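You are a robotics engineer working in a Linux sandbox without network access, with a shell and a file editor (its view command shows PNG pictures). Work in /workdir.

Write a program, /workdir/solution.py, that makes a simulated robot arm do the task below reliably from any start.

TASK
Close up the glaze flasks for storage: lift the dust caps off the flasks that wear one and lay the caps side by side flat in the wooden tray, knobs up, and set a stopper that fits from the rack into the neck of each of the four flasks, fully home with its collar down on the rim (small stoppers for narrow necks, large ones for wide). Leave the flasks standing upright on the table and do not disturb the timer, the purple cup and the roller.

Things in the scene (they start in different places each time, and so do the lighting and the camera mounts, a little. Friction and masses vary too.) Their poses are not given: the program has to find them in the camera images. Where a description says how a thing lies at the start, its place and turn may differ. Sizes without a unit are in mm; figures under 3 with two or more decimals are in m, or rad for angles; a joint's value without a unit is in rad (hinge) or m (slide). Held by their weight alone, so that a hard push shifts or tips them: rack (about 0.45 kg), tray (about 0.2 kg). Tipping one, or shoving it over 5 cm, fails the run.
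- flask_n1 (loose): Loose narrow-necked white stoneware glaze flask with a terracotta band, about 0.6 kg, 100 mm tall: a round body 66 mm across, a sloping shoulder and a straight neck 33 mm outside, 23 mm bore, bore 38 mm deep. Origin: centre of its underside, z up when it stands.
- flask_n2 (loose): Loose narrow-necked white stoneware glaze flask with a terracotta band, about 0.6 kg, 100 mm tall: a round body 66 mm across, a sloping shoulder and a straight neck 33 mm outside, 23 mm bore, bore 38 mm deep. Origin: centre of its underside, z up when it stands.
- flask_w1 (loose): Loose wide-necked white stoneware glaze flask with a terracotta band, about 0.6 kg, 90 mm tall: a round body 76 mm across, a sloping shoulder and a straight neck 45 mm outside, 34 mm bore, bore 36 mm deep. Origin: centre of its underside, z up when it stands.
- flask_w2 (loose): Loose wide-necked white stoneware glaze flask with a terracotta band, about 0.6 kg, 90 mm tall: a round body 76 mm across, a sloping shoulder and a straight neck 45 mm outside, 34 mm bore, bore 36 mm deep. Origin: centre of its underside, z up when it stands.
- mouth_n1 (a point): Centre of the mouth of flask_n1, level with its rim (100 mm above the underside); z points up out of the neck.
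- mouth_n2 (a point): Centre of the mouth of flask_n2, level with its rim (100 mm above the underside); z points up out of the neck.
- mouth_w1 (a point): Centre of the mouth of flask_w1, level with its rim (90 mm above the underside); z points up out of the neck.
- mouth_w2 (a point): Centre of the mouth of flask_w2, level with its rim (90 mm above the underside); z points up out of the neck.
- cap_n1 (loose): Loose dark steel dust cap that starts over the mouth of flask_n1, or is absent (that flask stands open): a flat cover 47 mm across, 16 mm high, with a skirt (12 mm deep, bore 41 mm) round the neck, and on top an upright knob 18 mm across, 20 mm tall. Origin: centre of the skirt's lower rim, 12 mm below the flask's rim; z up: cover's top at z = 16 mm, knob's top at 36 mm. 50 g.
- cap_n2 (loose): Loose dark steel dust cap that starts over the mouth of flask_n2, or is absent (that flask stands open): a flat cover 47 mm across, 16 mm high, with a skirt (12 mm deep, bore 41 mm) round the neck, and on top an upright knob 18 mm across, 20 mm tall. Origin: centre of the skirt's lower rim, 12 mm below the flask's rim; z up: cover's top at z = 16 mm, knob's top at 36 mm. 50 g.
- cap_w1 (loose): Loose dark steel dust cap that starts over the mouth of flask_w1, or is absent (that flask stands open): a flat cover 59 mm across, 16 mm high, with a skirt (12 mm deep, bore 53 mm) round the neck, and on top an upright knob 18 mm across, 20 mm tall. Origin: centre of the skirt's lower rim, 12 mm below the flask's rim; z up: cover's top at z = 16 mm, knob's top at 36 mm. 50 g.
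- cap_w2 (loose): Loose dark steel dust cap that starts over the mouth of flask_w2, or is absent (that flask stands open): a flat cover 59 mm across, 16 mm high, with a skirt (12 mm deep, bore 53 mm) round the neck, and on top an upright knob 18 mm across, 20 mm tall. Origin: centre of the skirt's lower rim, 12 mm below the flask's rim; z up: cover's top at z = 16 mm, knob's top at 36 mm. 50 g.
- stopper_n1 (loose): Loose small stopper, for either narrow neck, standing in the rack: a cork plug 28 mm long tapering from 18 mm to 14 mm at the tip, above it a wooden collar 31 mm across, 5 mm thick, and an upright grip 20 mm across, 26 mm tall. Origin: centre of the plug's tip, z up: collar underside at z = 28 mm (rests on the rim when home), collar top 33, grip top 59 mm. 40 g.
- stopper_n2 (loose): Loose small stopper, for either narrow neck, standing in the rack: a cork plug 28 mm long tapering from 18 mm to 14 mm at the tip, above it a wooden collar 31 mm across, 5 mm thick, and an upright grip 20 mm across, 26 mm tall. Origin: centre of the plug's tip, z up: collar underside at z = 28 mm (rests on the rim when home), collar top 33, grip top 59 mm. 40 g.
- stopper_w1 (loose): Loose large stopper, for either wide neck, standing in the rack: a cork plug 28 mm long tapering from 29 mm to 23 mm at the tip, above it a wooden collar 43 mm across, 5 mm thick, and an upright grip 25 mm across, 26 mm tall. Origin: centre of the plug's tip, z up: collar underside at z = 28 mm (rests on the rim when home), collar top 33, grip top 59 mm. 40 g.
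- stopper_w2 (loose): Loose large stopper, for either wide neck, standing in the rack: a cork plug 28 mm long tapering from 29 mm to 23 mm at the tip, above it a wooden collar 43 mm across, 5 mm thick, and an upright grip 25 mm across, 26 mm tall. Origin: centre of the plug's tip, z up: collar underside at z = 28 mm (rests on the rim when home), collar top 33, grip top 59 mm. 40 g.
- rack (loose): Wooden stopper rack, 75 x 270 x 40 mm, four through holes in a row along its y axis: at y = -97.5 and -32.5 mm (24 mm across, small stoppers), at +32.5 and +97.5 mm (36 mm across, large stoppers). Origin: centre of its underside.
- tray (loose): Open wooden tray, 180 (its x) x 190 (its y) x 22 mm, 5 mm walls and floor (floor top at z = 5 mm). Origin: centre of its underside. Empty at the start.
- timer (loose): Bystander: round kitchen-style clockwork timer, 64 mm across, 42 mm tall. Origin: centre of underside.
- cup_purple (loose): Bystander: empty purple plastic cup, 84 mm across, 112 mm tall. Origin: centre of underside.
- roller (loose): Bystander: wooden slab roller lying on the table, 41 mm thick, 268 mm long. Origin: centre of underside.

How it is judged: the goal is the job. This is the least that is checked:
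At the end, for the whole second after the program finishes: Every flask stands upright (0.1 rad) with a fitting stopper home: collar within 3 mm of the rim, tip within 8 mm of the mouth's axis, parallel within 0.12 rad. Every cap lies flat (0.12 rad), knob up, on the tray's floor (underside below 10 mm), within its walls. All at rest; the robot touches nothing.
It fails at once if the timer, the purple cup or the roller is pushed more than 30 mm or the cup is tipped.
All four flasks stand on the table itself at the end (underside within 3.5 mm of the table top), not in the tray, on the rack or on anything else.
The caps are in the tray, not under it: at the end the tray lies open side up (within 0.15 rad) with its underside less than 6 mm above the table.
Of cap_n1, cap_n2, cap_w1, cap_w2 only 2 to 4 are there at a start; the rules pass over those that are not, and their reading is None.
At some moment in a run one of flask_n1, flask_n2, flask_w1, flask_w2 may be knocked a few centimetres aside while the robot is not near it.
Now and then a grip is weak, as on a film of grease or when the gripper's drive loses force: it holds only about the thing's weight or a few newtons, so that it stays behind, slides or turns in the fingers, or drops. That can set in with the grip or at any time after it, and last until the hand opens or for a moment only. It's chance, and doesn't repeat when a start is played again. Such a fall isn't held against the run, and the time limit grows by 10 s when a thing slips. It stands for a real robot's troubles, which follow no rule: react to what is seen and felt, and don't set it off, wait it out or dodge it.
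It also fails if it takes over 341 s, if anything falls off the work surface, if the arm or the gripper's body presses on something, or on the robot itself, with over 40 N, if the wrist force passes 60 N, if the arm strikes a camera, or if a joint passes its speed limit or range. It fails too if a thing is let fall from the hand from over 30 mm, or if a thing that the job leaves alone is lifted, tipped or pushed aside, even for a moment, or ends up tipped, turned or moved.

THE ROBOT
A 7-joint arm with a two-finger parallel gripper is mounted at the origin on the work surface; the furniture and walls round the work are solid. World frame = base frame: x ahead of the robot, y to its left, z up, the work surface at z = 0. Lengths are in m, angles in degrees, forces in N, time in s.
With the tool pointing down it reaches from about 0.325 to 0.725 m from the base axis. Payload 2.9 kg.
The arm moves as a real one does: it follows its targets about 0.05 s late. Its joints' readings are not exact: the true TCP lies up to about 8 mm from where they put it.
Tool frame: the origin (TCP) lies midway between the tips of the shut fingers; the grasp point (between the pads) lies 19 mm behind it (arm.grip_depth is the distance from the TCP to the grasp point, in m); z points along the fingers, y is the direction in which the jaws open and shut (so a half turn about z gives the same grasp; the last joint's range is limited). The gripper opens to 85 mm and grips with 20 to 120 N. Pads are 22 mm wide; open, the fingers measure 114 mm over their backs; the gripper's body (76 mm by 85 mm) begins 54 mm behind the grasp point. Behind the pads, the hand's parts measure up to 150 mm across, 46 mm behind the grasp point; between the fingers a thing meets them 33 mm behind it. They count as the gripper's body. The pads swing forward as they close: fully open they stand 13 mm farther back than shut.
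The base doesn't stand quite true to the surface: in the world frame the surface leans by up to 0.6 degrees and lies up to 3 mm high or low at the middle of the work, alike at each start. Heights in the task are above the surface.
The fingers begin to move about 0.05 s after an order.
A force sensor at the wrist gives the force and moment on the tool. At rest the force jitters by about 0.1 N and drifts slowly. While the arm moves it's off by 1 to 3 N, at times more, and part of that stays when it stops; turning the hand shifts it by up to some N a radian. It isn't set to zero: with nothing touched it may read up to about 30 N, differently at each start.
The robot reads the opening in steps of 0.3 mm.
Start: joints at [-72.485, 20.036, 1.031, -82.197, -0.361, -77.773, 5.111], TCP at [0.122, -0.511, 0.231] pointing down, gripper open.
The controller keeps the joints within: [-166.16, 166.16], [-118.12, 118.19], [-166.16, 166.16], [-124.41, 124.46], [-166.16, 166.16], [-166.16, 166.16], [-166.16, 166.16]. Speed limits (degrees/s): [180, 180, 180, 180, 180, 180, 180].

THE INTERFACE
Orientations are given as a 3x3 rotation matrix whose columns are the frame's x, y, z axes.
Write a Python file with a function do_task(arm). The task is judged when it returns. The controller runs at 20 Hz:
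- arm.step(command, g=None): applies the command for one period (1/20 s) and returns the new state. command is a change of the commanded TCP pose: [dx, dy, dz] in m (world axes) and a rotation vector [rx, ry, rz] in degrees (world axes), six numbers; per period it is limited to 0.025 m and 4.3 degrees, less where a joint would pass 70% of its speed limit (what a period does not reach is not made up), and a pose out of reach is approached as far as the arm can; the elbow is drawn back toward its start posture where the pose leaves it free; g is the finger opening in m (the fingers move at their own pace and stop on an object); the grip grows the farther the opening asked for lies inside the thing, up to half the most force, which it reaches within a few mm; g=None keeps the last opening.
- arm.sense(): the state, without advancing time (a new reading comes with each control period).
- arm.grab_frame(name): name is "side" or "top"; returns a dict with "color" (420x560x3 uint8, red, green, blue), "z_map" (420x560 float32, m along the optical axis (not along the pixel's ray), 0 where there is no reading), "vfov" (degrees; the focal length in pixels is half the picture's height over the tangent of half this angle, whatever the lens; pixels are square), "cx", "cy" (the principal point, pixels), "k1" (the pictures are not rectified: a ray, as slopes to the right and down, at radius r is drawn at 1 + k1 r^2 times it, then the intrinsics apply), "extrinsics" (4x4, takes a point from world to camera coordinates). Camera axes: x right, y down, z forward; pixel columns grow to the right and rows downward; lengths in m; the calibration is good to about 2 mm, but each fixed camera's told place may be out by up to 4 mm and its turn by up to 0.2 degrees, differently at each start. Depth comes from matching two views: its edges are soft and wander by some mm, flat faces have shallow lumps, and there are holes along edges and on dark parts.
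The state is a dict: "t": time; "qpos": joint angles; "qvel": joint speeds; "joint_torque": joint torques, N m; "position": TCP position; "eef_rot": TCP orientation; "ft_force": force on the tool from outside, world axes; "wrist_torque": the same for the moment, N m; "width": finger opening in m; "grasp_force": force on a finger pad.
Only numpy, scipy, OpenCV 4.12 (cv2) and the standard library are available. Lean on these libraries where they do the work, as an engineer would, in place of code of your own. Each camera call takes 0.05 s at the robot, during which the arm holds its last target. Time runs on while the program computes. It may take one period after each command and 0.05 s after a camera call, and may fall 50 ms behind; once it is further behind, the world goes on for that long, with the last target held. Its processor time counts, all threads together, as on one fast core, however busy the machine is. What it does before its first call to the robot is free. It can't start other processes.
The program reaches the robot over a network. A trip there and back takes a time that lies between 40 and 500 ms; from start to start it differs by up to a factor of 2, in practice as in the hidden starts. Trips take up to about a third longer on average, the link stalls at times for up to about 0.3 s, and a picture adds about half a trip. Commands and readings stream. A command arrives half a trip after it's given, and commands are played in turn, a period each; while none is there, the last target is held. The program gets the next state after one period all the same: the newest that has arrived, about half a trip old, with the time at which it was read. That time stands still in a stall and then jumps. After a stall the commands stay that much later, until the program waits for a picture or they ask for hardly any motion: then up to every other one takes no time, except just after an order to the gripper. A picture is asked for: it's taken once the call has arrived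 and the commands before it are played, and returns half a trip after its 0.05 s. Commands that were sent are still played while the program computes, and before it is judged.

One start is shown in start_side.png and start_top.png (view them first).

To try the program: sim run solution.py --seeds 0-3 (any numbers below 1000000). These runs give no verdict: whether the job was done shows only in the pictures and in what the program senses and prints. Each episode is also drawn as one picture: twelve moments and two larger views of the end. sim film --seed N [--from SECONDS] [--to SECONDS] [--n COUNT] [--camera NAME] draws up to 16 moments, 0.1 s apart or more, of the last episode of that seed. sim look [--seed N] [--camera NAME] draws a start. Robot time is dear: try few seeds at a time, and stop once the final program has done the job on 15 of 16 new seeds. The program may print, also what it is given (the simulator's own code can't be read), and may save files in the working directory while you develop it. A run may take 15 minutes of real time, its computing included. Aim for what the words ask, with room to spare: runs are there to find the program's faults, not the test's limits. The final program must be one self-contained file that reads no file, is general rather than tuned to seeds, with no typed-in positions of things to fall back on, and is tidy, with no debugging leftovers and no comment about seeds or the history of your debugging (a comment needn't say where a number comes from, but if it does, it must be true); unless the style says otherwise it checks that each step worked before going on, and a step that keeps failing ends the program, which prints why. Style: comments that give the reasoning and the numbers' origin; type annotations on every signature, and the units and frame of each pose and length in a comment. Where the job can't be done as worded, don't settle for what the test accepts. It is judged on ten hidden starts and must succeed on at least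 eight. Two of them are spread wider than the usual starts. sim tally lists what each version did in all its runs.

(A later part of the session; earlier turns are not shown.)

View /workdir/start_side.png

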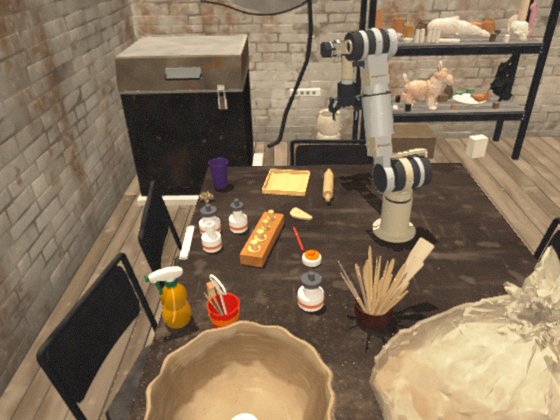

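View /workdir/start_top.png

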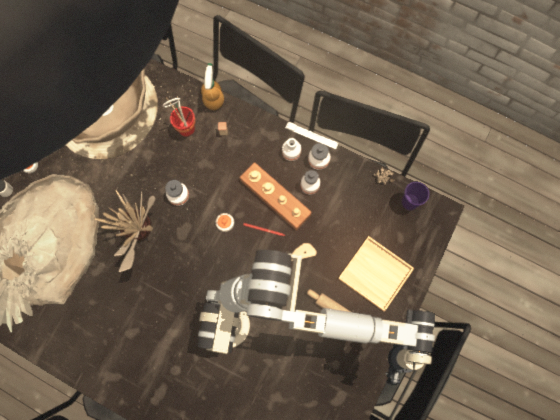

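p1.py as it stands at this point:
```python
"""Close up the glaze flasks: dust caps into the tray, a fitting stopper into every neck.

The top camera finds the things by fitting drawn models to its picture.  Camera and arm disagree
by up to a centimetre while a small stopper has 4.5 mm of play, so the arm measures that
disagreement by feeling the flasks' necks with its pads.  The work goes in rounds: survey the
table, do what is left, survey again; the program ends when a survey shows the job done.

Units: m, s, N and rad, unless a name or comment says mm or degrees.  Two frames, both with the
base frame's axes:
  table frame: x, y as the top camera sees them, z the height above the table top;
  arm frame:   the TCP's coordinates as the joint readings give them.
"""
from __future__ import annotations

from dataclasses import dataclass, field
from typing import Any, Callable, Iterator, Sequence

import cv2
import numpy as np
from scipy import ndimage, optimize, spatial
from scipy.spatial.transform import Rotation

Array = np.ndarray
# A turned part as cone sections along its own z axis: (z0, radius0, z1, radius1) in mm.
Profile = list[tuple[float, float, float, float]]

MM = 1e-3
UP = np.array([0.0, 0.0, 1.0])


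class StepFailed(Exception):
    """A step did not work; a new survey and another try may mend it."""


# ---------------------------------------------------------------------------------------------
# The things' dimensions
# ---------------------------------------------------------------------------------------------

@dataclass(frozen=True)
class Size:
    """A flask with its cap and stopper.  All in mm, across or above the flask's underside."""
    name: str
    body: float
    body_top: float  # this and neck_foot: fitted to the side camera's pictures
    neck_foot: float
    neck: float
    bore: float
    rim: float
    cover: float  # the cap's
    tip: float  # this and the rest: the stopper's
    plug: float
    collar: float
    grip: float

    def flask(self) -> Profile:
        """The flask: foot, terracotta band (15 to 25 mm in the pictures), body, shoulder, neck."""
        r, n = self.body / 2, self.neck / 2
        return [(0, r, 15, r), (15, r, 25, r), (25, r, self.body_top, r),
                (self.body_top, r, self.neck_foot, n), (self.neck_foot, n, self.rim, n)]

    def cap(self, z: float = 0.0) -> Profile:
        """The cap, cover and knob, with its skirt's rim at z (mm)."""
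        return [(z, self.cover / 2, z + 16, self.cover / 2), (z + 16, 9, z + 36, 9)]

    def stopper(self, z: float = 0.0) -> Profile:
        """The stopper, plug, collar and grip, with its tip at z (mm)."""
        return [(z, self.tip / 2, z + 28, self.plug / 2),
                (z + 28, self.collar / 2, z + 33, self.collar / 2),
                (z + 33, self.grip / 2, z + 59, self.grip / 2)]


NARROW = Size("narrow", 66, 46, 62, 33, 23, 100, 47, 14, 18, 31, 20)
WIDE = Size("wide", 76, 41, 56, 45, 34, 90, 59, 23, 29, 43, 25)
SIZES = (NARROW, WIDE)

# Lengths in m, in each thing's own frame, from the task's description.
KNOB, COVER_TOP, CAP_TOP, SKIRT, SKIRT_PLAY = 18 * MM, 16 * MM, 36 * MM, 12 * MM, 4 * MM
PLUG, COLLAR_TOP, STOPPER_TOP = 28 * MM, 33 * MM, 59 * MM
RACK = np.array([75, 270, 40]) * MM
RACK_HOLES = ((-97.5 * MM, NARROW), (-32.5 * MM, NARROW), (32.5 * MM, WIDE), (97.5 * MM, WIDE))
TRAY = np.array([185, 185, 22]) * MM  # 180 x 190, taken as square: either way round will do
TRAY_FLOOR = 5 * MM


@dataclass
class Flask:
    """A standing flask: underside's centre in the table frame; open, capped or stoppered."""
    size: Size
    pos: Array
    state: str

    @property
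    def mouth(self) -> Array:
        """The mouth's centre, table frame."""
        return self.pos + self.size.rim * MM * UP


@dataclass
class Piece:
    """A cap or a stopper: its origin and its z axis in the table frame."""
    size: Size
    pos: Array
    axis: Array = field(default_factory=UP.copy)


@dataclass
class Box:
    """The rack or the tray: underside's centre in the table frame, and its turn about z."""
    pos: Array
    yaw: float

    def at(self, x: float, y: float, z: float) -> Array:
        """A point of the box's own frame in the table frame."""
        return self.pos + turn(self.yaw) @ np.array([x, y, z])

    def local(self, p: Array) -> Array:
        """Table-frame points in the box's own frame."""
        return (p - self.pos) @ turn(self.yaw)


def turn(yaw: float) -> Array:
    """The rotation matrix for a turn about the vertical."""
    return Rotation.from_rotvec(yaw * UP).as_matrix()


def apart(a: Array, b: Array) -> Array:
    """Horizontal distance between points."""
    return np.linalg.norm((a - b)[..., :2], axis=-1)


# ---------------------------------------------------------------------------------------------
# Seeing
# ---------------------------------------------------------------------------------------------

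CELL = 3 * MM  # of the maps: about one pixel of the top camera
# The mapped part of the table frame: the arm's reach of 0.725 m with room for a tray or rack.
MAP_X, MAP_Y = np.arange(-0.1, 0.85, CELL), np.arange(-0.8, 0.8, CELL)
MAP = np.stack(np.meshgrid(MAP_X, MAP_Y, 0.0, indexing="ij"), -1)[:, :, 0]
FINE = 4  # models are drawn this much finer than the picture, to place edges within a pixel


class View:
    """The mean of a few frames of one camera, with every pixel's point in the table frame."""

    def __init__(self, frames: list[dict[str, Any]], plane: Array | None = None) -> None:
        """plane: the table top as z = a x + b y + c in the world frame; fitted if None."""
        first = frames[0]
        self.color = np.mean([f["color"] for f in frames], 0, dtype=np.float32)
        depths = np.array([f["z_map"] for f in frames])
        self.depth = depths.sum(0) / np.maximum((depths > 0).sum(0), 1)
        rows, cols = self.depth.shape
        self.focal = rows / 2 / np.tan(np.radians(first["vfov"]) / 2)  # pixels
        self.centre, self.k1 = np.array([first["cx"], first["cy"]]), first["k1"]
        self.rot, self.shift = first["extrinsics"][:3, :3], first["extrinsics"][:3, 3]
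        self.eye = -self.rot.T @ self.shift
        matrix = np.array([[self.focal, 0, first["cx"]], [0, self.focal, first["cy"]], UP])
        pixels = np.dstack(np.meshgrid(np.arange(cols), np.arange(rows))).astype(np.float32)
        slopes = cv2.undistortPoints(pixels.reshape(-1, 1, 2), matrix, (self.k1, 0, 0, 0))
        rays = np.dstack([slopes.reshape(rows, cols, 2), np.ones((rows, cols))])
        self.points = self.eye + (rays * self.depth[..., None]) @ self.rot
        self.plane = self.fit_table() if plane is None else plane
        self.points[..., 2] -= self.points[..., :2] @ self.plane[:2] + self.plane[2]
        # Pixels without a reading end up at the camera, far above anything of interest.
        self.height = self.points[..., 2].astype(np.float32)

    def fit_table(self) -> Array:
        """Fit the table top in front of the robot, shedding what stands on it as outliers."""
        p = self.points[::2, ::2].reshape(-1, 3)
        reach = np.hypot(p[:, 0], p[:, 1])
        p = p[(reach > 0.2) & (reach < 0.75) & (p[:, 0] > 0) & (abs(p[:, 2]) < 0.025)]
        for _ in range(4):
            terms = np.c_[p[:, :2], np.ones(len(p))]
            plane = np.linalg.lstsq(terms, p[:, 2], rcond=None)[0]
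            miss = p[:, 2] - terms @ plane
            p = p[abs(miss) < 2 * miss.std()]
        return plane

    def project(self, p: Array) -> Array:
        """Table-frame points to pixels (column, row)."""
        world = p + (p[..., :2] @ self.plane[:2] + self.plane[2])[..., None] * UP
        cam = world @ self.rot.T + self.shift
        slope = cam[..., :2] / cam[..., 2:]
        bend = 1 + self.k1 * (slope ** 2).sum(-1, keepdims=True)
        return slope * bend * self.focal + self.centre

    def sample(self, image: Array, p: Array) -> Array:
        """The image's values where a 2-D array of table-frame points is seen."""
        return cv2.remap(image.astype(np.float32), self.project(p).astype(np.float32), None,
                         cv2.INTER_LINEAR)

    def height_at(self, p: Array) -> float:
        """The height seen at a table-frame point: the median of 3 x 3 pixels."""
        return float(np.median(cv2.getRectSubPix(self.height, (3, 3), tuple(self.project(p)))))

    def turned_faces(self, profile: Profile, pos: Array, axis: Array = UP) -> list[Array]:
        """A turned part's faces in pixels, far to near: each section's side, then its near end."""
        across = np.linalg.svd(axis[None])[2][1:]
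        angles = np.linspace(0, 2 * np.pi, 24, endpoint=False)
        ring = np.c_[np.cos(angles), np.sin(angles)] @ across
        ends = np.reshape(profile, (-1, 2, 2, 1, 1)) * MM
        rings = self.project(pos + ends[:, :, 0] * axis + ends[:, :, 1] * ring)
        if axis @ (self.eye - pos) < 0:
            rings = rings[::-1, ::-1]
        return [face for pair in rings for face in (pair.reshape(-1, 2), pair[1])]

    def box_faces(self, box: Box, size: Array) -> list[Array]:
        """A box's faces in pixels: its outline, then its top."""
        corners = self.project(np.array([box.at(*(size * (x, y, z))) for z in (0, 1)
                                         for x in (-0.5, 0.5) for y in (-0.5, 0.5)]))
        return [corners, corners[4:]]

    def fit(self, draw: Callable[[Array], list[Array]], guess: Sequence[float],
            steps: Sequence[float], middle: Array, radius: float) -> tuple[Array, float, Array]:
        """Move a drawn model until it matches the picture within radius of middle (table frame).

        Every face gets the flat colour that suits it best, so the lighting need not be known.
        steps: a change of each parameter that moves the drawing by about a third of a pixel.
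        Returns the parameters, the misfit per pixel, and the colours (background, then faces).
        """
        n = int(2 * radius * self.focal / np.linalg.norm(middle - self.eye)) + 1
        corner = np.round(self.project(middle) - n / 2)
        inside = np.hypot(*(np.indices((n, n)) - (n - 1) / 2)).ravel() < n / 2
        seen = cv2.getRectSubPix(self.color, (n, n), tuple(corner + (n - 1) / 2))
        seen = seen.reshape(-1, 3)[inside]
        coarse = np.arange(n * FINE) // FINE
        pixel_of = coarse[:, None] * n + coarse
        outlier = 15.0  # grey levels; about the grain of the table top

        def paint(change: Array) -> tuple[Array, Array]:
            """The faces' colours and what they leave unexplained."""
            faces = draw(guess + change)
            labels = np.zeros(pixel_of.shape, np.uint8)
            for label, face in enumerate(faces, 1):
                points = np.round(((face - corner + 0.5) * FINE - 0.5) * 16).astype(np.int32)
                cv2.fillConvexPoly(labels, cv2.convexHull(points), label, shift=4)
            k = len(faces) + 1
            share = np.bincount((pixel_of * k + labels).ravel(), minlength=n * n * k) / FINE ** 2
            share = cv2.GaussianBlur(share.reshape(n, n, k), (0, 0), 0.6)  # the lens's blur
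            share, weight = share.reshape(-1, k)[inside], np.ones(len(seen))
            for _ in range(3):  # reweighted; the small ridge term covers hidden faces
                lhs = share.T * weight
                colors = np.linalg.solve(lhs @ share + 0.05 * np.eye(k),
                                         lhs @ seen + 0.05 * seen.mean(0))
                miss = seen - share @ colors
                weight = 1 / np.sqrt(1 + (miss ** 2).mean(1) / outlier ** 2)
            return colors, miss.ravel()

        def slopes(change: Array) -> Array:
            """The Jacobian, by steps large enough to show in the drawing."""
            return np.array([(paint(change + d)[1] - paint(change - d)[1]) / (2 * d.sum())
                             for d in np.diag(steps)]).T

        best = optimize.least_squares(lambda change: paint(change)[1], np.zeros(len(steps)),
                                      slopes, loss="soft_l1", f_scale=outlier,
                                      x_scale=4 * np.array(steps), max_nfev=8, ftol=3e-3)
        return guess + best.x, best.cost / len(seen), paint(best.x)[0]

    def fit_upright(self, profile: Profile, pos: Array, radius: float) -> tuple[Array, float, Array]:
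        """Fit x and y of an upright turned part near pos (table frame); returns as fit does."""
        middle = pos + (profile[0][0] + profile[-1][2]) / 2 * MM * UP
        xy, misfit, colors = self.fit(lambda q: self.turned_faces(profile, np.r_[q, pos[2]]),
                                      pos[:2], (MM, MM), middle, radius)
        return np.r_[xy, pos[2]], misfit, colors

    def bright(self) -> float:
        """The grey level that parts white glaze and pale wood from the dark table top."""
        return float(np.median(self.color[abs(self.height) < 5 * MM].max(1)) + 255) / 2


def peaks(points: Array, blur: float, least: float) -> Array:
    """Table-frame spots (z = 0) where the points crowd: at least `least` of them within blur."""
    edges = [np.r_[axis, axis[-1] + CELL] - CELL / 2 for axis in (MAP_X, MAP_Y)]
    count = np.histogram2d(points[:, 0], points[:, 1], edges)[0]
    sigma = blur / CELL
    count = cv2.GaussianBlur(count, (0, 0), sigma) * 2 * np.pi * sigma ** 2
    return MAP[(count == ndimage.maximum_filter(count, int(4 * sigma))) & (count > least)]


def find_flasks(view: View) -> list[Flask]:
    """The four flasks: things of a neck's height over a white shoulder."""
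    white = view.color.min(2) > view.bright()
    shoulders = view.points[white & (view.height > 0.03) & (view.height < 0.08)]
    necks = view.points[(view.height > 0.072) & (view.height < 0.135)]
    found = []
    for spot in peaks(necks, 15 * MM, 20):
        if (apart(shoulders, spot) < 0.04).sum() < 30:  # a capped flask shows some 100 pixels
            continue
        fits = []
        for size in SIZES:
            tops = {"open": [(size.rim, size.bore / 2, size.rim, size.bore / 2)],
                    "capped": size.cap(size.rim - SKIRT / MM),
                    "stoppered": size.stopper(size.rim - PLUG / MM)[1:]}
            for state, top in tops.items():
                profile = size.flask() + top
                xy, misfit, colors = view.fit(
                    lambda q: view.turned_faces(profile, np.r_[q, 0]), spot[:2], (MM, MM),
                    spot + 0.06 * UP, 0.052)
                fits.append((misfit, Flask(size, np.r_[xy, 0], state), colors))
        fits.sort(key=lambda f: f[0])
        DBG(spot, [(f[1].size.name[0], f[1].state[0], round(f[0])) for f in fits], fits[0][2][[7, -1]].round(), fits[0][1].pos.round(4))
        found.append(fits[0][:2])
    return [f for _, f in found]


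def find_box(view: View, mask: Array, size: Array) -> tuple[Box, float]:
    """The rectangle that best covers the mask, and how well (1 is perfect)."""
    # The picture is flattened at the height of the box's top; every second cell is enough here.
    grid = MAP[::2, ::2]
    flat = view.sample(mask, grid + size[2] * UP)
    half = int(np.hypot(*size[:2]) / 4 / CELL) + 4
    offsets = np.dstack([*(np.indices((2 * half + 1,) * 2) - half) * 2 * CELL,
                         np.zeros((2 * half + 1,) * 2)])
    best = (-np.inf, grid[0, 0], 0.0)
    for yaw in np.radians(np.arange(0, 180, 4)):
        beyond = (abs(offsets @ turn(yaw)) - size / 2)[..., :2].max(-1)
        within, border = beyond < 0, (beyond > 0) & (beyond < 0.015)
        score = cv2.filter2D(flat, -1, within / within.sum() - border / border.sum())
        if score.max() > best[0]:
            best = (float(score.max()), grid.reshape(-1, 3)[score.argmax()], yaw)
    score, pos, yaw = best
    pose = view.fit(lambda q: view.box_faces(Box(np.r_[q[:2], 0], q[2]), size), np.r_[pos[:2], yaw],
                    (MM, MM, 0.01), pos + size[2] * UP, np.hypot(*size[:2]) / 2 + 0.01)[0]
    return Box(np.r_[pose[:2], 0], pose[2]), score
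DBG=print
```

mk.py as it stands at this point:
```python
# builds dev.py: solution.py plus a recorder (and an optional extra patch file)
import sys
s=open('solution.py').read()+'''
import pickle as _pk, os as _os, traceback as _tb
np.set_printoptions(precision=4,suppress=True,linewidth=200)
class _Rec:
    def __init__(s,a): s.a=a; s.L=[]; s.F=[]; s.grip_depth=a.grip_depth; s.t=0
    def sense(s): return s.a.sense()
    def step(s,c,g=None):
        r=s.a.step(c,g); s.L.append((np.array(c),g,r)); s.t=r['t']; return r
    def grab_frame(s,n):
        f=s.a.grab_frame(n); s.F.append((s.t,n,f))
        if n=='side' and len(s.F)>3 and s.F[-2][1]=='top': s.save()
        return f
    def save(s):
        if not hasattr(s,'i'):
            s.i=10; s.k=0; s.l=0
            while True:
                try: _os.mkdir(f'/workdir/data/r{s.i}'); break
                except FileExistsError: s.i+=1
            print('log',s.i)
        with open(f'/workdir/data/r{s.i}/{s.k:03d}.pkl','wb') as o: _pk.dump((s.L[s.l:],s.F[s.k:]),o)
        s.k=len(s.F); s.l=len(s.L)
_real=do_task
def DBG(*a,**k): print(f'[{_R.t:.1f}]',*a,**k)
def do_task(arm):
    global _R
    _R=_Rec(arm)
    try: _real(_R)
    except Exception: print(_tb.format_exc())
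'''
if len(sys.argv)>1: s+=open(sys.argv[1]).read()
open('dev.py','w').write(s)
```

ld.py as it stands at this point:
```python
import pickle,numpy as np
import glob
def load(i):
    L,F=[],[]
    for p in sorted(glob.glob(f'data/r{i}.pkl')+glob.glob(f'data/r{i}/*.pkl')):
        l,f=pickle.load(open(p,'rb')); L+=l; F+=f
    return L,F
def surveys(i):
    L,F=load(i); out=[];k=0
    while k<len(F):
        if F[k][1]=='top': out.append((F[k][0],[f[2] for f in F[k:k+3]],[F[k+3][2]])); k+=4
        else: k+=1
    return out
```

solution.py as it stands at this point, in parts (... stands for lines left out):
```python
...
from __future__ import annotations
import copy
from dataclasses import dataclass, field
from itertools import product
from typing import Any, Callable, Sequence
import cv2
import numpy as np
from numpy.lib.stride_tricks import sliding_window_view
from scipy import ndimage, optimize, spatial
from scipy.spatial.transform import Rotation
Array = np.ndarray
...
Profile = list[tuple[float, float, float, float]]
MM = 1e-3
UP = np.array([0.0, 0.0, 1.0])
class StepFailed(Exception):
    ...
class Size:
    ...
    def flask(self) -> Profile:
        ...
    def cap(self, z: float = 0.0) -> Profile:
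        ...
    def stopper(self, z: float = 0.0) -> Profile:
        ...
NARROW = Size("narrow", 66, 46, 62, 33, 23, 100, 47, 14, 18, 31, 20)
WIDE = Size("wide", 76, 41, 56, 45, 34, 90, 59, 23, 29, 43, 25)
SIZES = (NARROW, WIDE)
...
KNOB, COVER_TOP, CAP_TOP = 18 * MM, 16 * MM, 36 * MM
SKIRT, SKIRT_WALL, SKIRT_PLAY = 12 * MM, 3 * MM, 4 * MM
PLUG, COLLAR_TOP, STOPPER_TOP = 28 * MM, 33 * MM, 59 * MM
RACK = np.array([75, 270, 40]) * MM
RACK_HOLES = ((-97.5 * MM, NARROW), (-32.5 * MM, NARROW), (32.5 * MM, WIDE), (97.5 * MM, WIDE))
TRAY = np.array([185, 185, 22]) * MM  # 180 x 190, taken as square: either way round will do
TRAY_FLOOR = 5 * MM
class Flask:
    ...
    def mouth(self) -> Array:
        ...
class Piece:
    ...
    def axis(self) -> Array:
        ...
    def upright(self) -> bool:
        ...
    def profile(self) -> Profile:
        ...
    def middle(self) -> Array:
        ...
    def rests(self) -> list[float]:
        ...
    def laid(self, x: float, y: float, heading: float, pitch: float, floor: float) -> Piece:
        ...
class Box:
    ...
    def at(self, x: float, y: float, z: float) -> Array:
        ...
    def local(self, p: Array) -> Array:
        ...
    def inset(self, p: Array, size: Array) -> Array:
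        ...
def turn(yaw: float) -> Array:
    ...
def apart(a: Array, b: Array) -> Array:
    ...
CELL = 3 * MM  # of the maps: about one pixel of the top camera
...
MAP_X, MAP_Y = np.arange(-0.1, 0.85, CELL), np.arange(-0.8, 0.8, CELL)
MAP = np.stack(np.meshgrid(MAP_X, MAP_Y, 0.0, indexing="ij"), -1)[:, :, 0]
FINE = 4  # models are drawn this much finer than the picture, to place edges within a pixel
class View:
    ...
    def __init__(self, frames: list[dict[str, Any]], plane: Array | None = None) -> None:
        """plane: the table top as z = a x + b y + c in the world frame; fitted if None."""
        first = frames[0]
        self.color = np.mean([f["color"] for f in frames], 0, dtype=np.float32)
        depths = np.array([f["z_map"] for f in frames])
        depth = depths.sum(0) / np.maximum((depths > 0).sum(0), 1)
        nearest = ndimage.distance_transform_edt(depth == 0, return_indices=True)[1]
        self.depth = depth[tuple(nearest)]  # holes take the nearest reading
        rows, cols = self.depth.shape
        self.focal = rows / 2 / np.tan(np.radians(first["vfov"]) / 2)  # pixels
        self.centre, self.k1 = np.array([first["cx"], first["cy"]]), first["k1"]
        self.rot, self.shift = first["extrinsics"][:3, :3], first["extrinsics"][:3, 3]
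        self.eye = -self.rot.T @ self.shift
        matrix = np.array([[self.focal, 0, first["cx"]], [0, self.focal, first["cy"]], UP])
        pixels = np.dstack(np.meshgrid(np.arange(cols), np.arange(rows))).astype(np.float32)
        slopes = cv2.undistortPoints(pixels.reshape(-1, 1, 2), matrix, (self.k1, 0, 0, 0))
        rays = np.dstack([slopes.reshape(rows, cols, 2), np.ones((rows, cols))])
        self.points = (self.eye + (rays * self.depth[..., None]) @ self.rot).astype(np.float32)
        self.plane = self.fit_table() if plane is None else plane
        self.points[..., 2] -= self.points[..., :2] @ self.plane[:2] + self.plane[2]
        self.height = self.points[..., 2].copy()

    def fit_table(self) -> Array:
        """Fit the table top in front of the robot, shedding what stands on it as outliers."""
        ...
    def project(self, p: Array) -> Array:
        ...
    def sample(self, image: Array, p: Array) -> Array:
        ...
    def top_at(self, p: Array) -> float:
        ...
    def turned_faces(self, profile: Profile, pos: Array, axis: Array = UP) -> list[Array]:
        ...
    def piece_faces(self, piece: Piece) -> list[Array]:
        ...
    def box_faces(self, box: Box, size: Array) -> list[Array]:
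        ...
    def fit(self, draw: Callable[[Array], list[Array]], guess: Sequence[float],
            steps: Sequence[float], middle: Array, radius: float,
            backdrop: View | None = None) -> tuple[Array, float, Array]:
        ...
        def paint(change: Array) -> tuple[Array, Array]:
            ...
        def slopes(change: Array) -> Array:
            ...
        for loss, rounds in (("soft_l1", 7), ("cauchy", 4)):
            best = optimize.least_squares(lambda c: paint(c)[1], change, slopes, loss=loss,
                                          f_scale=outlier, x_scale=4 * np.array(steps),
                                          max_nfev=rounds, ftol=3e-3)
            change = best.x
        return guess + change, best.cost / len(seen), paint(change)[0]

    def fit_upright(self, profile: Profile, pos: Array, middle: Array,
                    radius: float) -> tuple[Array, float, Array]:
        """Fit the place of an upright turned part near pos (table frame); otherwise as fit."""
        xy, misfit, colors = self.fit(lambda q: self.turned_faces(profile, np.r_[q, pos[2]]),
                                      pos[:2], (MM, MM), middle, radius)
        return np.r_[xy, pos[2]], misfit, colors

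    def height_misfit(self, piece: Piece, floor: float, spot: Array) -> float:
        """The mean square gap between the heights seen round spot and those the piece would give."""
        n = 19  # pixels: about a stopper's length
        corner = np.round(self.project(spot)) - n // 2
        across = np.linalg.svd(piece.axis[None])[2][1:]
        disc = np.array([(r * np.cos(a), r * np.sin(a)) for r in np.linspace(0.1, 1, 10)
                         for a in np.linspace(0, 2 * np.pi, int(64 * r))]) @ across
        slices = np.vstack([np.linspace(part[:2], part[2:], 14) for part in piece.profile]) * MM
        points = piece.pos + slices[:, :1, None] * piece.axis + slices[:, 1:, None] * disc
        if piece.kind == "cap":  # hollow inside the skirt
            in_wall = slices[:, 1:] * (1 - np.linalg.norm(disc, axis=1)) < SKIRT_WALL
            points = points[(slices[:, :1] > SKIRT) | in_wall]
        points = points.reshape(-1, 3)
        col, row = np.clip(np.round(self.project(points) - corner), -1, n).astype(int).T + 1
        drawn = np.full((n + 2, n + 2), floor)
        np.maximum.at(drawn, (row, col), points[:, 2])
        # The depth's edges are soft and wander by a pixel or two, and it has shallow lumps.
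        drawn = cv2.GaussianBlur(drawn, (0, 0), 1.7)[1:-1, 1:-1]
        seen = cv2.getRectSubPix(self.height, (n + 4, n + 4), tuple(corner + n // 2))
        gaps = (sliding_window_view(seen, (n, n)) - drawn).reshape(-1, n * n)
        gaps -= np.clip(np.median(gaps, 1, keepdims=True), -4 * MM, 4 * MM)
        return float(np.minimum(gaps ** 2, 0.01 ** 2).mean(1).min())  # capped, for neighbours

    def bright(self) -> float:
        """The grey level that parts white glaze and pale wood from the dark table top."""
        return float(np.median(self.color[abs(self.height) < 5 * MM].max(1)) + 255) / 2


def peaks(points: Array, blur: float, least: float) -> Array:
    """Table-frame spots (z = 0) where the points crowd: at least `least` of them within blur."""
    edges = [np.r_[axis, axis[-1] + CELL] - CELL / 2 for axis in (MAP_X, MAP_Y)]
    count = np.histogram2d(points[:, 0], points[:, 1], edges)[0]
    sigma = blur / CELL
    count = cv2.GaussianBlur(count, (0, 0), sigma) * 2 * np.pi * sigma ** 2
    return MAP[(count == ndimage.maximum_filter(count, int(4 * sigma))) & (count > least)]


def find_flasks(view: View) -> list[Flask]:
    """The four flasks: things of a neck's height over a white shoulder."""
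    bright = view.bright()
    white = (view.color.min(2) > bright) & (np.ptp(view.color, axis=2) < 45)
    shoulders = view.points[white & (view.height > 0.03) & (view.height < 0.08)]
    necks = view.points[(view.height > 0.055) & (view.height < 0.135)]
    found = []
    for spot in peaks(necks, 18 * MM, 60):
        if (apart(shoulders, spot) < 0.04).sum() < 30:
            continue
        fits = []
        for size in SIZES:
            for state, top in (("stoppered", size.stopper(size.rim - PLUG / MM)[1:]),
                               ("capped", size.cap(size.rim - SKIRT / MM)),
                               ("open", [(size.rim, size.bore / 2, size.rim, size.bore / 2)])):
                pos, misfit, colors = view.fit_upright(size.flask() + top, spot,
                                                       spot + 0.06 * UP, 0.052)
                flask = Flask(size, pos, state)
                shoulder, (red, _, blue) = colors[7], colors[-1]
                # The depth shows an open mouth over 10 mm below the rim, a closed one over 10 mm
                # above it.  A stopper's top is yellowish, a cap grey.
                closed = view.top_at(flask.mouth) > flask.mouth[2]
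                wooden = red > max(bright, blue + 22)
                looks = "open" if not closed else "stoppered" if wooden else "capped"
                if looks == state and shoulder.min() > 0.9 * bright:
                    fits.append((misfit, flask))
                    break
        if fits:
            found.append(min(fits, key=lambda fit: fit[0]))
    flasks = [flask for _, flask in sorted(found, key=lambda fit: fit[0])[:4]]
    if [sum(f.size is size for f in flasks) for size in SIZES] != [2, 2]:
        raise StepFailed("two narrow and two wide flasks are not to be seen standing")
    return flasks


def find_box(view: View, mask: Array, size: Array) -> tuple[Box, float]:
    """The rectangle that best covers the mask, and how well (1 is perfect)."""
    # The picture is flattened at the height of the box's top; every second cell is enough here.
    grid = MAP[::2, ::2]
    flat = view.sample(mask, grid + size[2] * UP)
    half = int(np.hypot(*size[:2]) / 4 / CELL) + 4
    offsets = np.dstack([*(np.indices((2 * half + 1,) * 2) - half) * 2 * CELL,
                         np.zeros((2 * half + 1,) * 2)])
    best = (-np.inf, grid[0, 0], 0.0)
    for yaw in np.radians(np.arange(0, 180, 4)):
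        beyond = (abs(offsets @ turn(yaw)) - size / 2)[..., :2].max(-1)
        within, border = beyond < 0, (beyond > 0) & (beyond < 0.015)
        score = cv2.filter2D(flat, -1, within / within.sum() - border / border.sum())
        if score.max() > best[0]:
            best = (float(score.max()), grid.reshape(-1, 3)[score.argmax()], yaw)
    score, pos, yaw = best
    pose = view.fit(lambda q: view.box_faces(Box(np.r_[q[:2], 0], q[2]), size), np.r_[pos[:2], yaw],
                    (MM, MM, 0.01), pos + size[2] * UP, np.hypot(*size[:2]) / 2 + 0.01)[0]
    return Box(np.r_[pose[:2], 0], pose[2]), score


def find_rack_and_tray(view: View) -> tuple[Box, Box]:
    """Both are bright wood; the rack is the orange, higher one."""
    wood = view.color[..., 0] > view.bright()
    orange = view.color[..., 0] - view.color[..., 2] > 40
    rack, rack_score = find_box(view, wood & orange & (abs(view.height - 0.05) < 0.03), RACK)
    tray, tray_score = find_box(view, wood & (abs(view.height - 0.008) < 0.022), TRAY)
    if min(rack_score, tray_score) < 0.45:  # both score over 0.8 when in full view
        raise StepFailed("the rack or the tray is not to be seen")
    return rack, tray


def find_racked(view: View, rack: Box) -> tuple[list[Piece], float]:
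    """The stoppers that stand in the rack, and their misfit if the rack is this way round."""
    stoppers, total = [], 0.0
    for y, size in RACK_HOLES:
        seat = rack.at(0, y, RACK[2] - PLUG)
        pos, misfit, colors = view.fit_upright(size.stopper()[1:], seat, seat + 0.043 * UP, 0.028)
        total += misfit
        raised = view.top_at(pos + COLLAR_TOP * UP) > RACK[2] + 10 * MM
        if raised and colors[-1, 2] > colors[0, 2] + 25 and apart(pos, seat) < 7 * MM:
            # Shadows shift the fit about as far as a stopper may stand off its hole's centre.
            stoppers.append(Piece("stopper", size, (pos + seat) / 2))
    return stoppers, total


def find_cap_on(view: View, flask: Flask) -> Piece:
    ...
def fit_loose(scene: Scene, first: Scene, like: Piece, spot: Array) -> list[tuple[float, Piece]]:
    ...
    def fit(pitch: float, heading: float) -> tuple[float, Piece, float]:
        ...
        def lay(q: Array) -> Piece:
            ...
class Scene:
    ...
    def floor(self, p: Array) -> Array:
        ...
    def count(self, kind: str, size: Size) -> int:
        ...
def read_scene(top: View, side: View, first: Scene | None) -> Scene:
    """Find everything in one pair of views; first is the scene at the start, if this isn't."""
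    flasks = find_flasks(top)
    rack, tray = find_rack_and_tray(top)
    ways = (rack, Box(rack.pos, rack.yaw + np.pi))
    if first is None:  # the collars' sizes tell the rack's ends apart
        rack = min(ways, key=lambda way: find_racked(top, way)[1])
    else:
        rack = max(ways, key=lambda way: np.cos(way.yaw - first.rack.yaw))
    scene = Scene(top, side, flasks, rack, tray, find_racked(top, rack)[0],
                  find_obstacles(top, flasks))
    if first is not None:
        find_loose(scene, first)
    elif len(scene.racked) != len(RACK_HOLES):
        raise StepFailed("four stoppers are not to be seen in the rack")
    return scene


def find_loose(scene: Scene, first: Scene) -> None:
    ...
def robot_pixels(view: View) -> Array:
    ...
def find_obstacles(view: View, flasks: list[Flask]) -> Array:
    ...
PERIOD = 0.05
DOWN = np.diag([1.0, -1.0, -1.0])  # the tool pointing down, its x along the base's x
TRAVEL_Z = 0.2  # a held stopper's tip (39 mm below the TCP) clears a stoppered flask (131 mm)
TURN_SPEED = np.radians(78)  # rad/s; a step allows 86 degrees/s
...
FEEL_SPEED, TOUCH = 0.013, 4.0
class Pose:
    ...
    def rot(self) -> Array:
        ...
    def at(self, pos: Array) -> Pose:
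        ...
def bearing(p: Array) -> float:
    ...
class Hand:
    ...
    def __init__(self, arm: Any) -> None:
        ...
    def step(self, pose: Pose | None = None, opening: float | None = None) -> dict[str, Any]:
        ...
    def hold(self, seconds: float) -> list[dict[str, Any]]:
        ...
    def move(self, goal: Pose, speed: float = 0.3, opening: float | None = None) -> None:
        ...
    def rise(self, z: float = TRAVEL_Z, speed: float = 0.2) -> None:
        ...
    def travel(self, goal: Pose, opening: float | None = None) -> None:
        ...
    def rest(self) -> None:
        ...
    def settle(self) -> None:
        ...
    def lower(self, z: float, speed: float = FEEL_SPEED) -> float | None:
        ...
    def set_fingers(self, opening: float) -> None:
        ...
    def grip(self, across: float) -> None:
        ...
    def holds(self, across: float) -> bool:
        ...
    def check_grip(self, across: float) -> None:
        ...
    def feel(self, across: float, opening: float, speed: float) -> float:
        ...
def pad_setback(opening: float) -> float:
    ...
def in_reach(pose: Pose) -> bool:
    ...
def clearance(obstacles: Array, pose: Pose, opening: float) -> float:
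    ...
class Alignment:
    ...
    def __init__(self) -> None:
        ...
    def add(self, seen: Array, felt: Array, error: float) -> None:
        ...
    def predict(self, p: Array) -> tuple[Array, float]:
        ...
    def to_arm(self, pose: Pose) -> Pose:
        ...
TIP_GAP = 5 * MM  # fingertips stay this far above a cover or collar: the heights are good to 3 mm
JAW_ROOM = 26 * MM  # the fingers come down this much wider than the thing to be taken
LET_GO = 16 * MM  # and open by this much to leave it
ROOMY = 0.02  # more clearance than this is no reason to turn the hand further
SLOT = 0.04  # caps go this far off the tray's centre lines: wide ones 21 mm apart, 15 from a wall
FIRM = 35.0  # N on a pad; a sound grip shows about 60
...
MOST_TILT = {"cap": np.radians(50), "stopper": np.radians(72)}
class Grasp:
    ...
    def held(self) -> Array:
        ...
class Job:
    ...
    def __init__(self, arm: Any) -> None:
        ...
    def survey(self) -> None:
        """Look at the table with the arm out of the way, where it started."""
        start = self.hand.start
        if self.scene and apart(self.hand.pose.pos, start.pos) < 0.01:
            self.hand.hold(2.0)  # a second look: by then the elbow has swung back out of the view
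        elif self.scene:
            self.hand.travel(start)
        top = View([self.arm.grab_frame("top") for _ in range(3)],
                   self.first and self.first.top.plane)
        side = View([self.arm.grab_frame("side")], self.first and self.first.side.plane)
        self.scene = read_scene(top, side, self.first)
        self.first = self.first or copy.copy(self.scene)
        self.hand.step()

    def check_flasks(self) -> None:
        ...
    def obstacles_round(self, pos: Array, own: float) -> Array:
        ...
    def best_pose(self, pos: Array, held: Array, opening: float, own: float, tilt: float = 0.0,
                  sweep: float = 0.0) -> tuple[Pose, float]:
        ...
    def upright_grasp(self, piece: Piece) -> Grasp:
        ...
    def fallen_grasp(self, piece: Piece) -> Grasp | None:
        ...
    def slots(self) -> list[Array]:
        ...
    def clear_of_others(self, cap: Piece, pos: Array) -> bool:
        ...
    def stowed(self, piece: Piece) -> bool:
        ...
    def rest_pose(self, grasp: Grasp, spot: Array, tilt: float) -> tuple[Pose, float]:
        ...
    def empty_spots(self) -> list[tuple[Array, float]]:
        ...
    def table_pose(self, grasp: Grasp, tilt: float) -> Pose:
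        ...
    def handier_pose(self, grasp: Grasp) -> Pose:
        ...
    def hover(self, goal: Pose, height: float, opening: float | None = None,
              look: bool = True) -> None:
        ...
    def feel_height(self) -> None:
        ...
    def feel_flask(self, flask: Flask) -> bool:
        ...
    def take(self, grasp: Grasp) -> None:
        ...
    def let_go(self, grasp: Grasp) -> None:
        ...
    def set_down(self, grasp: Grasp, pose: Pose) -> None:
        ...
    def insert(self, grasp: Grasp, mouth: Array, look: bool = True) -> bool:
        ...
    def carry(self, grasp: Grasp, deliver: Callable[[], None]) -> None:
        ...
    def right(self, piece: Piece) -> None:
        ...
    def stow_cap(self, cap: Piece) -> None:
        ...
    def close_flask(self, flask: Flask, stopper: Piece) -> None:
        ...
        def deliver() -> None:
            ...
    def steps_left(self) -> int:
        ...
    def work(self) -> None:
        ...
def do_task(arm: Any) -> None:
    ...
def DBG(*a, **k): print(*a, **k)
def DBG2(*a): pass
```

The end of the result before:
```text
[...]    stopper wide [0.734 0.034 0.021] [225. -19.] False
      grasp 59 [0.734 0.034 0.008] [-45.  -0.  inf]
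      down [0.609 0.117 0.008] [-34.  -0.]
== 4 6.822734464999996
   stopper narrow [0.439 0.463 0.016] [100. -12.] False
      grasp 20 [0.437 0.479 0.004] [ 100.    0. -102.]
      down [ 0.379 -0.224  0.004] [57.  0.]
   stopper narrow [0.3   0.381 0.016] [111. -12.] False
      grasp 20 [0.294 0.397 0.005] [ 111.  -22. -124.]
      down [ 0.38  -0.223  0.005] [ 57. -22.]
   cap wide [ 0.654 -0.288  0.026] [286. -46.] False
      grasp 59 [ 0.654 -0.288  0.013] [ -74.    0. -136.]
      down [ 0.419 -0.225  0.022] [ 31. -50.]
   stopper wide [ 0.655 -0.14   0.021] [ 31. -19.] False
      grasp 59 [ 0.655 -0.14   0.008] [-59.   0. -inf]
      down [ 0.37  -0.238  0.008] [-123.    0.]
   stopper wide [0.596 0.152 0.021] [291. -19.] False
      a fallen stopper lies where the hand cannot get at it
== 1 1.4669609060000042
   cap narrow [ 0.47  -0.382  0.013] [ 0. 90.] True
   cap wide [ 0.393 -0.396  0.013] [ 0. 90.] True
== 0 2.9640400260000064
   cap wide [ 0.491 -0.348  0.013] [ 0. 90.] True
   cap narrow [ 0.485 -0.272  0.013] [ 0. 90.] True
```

```bash
cd /workdir; cat > t8.py <<'E'
from ld import *
from solution import *; np.set_printoptions(precision=1,suppress=True,linewidth=200); cv2.setNumThreads(1)
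ims=[]
for r,k in((0,1),(0,2)):
    t,top,side=surveys(r)[k]; v=View(top); s=View(side); col=[]
    f=min(find_flasks(v),key=lambda f:apart(f.pos,np.array([.51,.09,0]))); print(f.state,f.pos*1e3,find_rack_and_tray(v)[0])
    top=f.size.cap(88) if f.state=='capped' else [(100,11.5)*2]
    print(' side',s.fit_upright(f.size.flask()+top,f.pos,f.pos+.05*UP,.06)[0]*1e3, find_cap_on(v,f).pos*1e3)
    for w in (v,s):
        im=cv2.resize(w.color.astype('u1')[...,::-1],None,fx=10,fy=10,interpolation=cv2.INTER_CUBIC)
        for p in w.turned_faces(f.size.flask()+top,f.pos)[5::2]: cv2.polylines(im,[((p+.5)*10).astype('i4')],True,(0,255,0))
        u,vv=(w.project(np.array([.51,.09,.05]))*10).astype(int); col.append(im[vv-280:vv+280,u-280:u+280])
    ims.append(np.hstack(col))
cv2.imwrite('pics/z.png',np.vstack(ims))
E
python3 t8.py
```

View /workdir/pics/z.png

```text
capped [502.6  89.    0. ] Box(pos=array([0.5, 0.1, 0. ]), yaw=np.float64(0.48759692616945727))
 side [507.2  95.9   0. ] [509.6  93.5  88. ]
open [512.6  94.8   0. ] Box(pos=array([0.5, 0.1, 0. ]), yaw=np.float64(0.48728533149518916))
 side [507.3  95.3   0. ] [505.4  90.2  88. ]
```

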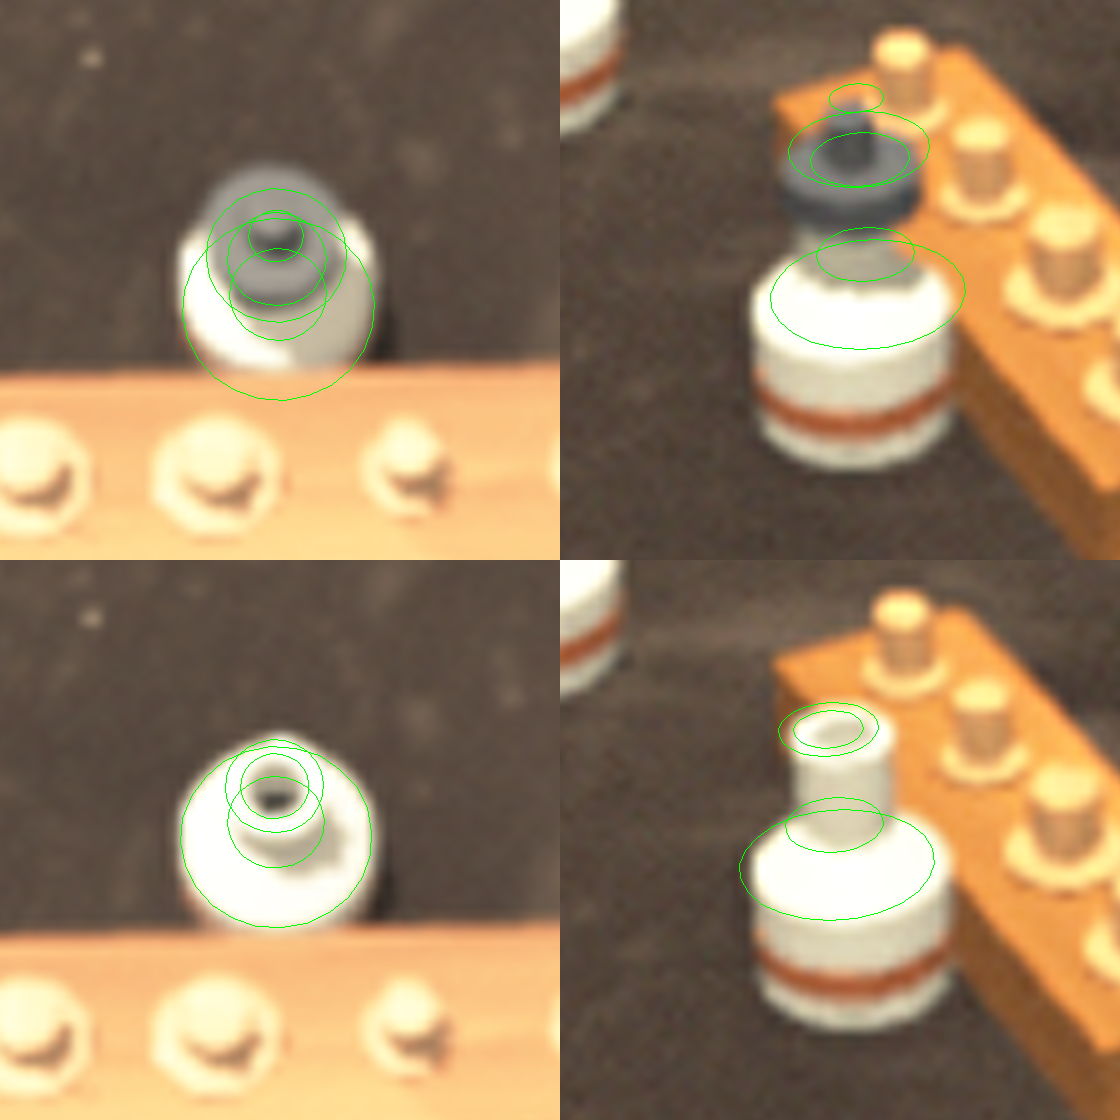

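```bash
cd /workdir; python3 - <<'E'
s=open('solution.py').read()
def rep(a,b):
    global s
    assert a in s,a
    s=s.replace(a,b)
def cut(a,b,new):
    global s
    i=s.index(a); j=s.index(b,i); s=s[:i]+new+s[j:]
cut('def find_flasks','def find_box','''def fit_flask(view: View, size: Size, spot: Array, rack: Box) -> tuple[float, Flask] | None:
    """Fit a flask of a size near spot (table frame); its misfit and itself, if it looks like one."""
    bright = view.bright
    beside = view.box_faces(rack, RACK)  # drawn too, lest its bright top pass for a shoulder
    for state, top in (("open", [(size.rim, size.bore / 2, size.rim, size.bore / 2)]),
                       ("capped", size.cap(size.rim - SKIRT / MM)),
                       ("stoppered", size.stopper(size.rim - PLUG / MM)[1:])):
        profile = size.flask() + top
        xy, misfit, colors = view.fit(lambda q: beside + view.turned_faces(profile, np.r_[q, 0]),
                                      spot[:2], (MM, MM), spot + 0.06 * UP, 0.052)
        flask = Flask(size, np.r_[xy, 0], state)
        shoulder, (red, _, blue) = colors[len(beside) + 7], colors[-1]
        # The depth shows an open mouth over 10 mm below the rim and a closed one over 10 mm above
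        # it.  A stopper's top is yellowish, a cap grey.
        closed = view.top_at(flask.mouth) > flask.mouth[2]
        looks = "open" if not closed else "stoppered" if red > max(bright, blue + 22) else "capped"
        if looks == state and shoulder.min() > 0.9 * bright:
            return misfit, flask
    return None


def find_flasks(view: View, rack: Box) -> list[Flask]:
    """The four flasks: things of a neck's height over a white shoulder."""
    white = (view.color.min(2) > view.bright) & (np.ptp(view.color, axis=2) < 45)
    shoulders = view.points[white & (view.height > 0.03) & (view.height < 0.08)]
    found = []
    for spot in peaks(view.points[(view.height > 0.055) & (view.height < 0.135)], 18 * MM, 60):
        if (apart(shoulders, spot) < 0.04).sum() < 30 or rack.inset(spot, RACK) > 0:
            continue
        # The points lie on the side that faces the camera; their middle is some 9 mm off the axis.
        spot[:2] += 9 * MM * (spot - view.eye)[:2] / apart(spot, view.eye)
        if fits := [fit for size in SIZES if (fit := fit_flask(view, size, spot, rack))]:
            found.append(min(fits, key=lambda fit: fit[0]))
    flasks = [flask for _, flask in sorted(found, key=lambda fit: fit[0])[:4]]
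    if [sum(f.size is size for f in flasks) for size in SIZES] != [2, 2]:
        raise StepFailed("two narrow and two wide flasks are not to be seen standing")
    return flasks


''')
cut('\n    def bright(self)','\n\ndef peaks','')
rep('''        self.height = self.points[..., 2].copy()
''','''        self.height = self.points[..., 2].copy()
        # The grey level that parts white glaze and pale wood from the dark table top.
        self.bright = float(np.median(self.color[abs(self.height) < 5 * MM].max(1)) + 255) / 2
''')
s=s.replace("view.bright()","view.bright")
rep('''    flasks = find_flasks(top)
    rack, tray = find_rack_and_tray(top)
''','''    rack, tray = find_rack_and_tray(top)
    flasks = find_flasks(top, rack)
''')
cut('    def fit_upright','    def height_misfit','')
rep('''        pos, misfit, colors = view.fit_upright(size.stopper()[1:], seat, seat + 0.043 * UP, 0.028)
''','''        xy, misfit, colors = view.fit(
            lambda q: view.turned_faces(size.stopper()[1:], np.r_[q, seat[2]]), seat[:2], (MM, MM),
            seat + 0.043 * UP, 0.028)
        pos = np.r_[xy, seat[2]]
''')
cut('        top = View([self.arm','        self.scene = read_scene','''        # The side view goes first: a flask knocked between the two then shows as moved later.
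        side = View([self.arm.grab_frame("side")], self.first and self.first.side.plane)
        top = View([self.arm.grab_frame("top") for _ in range(3)],
                   self.first and self.first.top.plane)
''')
open('solution.py','w').write(s)
m=open('mk.py').read().replace("if n=='side' and len(s.F)>3 and s.F[-2][1]=='top': s.save()","if n=='top' and [x[1] for x in s.F[-4:]]==['side','top','top','top']: s.save()").replace("s.i=10","s.i=20"); open('mk.py','w').write(m)
l=open('ld.py').read().replace("[F[k+3][2]])); k+=4","[F[k+3 if int(i)<20 else k-1][2]])); k+=3"); open('ld.py','w').write(l)
E
cat > t9.py <<'E'
from ld import *; import sys
from solution import *; np.set_printoptions(precision=1,suppress=True,linewidth=200); cv2.setNumThreads(1)
def go(tag,top,side):
    v=View(top); s=View(side); fl=sorted(find_flasks(v,find_rack_and_tray(v)[0]),key=lambda f:f.pos[1]); D=[]
    for f in fl:
        t={'capped':f.size.cap(f.size.rim-12),'open':[(f.size.rim,f.size.bore/2)*2],'stoppered':f.size.stopper(f.size.rim-28)[1:]}[f.state]
        D.append(s.fit(lambda q:s.turned_faces(f.size.flask()+t,np.r_[q,0]),f.pos[:2],(MM,MM),f.pos+.05*UP,.06)[0]-f.pos[:2])
    D=np.array(D)*1e3; print(tag,*[f.size.name[0]+f.state[0]+str(f.pos[:2]*1e3) for f in fl],np.linalg.norm(D-np.median(D,0),axis=1))
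for a in sys.argv[1:]:
    if a[0]=='c': d=pickle.load(open(f'data/{a}.pkl','rb')); go(a,d['top'],d['side'])
    else:
        for t,top,side in surveys(a)[:6]: go(a,top,side)
E
export OMP_NUM_THREADS=1; python3 t9.py c4 c5 0 1 > o1 & python3 t9.py 2 3 4 >o2 & python3 t9.py 10 11 > o3; wait; cat o1 o2 o3
```

```text
c4 nc[556.7 -87.9] wc[668.9 -83.3] no[655.   96.8] wo[340.3 289.3] [0.5 1.1 0.5 2.9]
c5 wc[624.1 -88.6] no[622.6 132.7] wc[567.4 224.7] no[418.8 380.3] [2.1 0.1 0.1 1.5]
0 wc[ 655.7 -117.4] nc[561.3  85.8] nc[649.7 193.2] wc[361.5 327. ] [0.5 0.6 0.4 1.7]
0 wo[ 656.6 -118. ] nc[510.   93.8] nc[649.6 193.1] wc[361.3 327.1] [0.2 1.4 0.2 1.2]
0 wo[ 656.5 -118. ] no[513.2  95. ] nc[649.3 193.3] wc[361.2 327.1] [0.4 2.2 1.  0.4]
0 wo[ 656.5 -118. ] no[513.3  95.1] nc[649.3 193.3] wc[361.3 327.2] [0.5 2.2 1.  0.9]
1 no[569.6 -33.8] wo[671.4 -30.3] nc[663.2 118.3] wc[381.2 220.1] [1.4 1.5 6.1 0.9]
1 no[569.1 -33.3] wo[633.7  27.3] no[662.3 118.4] wc[381.2 220.2] [ 1.5  1.6 15.2  0.2]
1 no[569.  -33.3] wo[633.6  27.3] no[662.1 118.3] wo[381.7 221.2] [ 1.7  2.  15.6  0.5]
1 ns[569.3 -33.3] ws[634.7  28.3] ns[663.6 119.5] ws[381.5 221.1] [1.6 8.6 4.4 1.6]
2 nc[556.7 -87.9] wc[668.9 -83.3] no[655.   96.8] wo[340.3 289.3] [0.6 1.7 0.3 2.7]
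2 nc[556.6 -87.9] wc[668.8 -83.2] no[654.2  96.8] wo[340.4 289.6] [0.7 1.1 0.2 3.1]
2 no[556.8 -87.3] wo[669.2 -83. ] no[654.6  96.9] wo[340.5 289.4] [1.4 0.8 0.1 2.7]
3 nc[ 623.  -185.5] nc[596.  -77.5] wo[558.7 266.9] wo[486.4 342.3] [1.2 0.6 0.5 0.8]
3 nc[ 623.  -185.6] nc[596.  -77.5] wo[553.9 309.9] wo[478.6 349.6] [1.7 0.8 0.7 1. ]
3 no[ 624.4 -184.8] no[597.1 -77. ] wo[553.7 309.8] wo[478.6 349.6] [1.4 2.5 1.1 1.3]
4 nc[627.4 -77. ] wo[588.3  73. ] no[650.  151.1] wc[435.9 264.9] [0.2 0.8 0.2 0.9]
4 nc[627.5 -76.9] wo[562.5 105.4] no[647.9 151.9] wc[435.8 264.9] [0.8 0.1 0.3 0.6]
4 nc[627.6 -76.7] wo[562.4 105.2] no[647.8 151.7] wo[435.5 264.3] [2.6 0.1 0.1 0.5]
10 nc[556.7 -87.9] wc[668.9 -83.3] no[655.   96.8] wo[340.3 289.3] [0.6 1.7 0.3 2.7]
10 nc[556.7 -87.9] wo[669.1 -82.9] no[653.9  96.9] wo[340.6 289.7] [0.6 0.5 0.5 3.2]
10 nc[556.6 -87.9] wo[669.1 -83. ] no[653.8  96.9] wo[340.5 289.6] [0.6 0.4 0.4 3.2]
10 nc[556.6 -87.9] wo[669.2 -83.1] no[653.9  96.9] wo[340.4 289.6] [0.8 0.4 0.4 3. ]
10 nc[556.5 -87.9] wo[669.1 -83.1] no[653.8  96.9] wo[340.4 289.5] [0.8 0.5 0.4 3. ]
10 nc[556.7 -87.8] wo[668.9 -83. ] no[653.8  96.8] wo[340.4 289.5] [0.5 0.6 0.5 3.1]
11 nc[ 623.  -185.5] nc[596.  -77.5] wo[558.7 266.9] wo[486.4 342.3] [1.2 0.6 0.5 0.8]
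11 no[ 624.  -185.4] nc[595.9 -77.5] wo[553.9 309.8] wo[478.6 349.6] [1.3 1.4 0.6 0.7]
11 no[ 623.9 -185.4] nc[595.9 -77.5] wo[553.7 309.8] wo[478.7 349.6] [1.4 1.4 0.1 0.3]
11 ns[ 624.8 -185.3] nc[595.9 -77.4] wo[553.8 309.8] wo[478.6 349.7] [4.3 1.  1.  1.1]
11 ns[ 624.7 -185.3] nc[595.9 -77.5] wo[553.8 309.8] wo[478.5 349.6] [4.  1.  1.  1.1]
11 ns[ 624.6 -185.4] nc[595.9 -77.5] wo[553.7 309.7] wo[478.5 349.6] [4.9 1.  1.  1.2]
```

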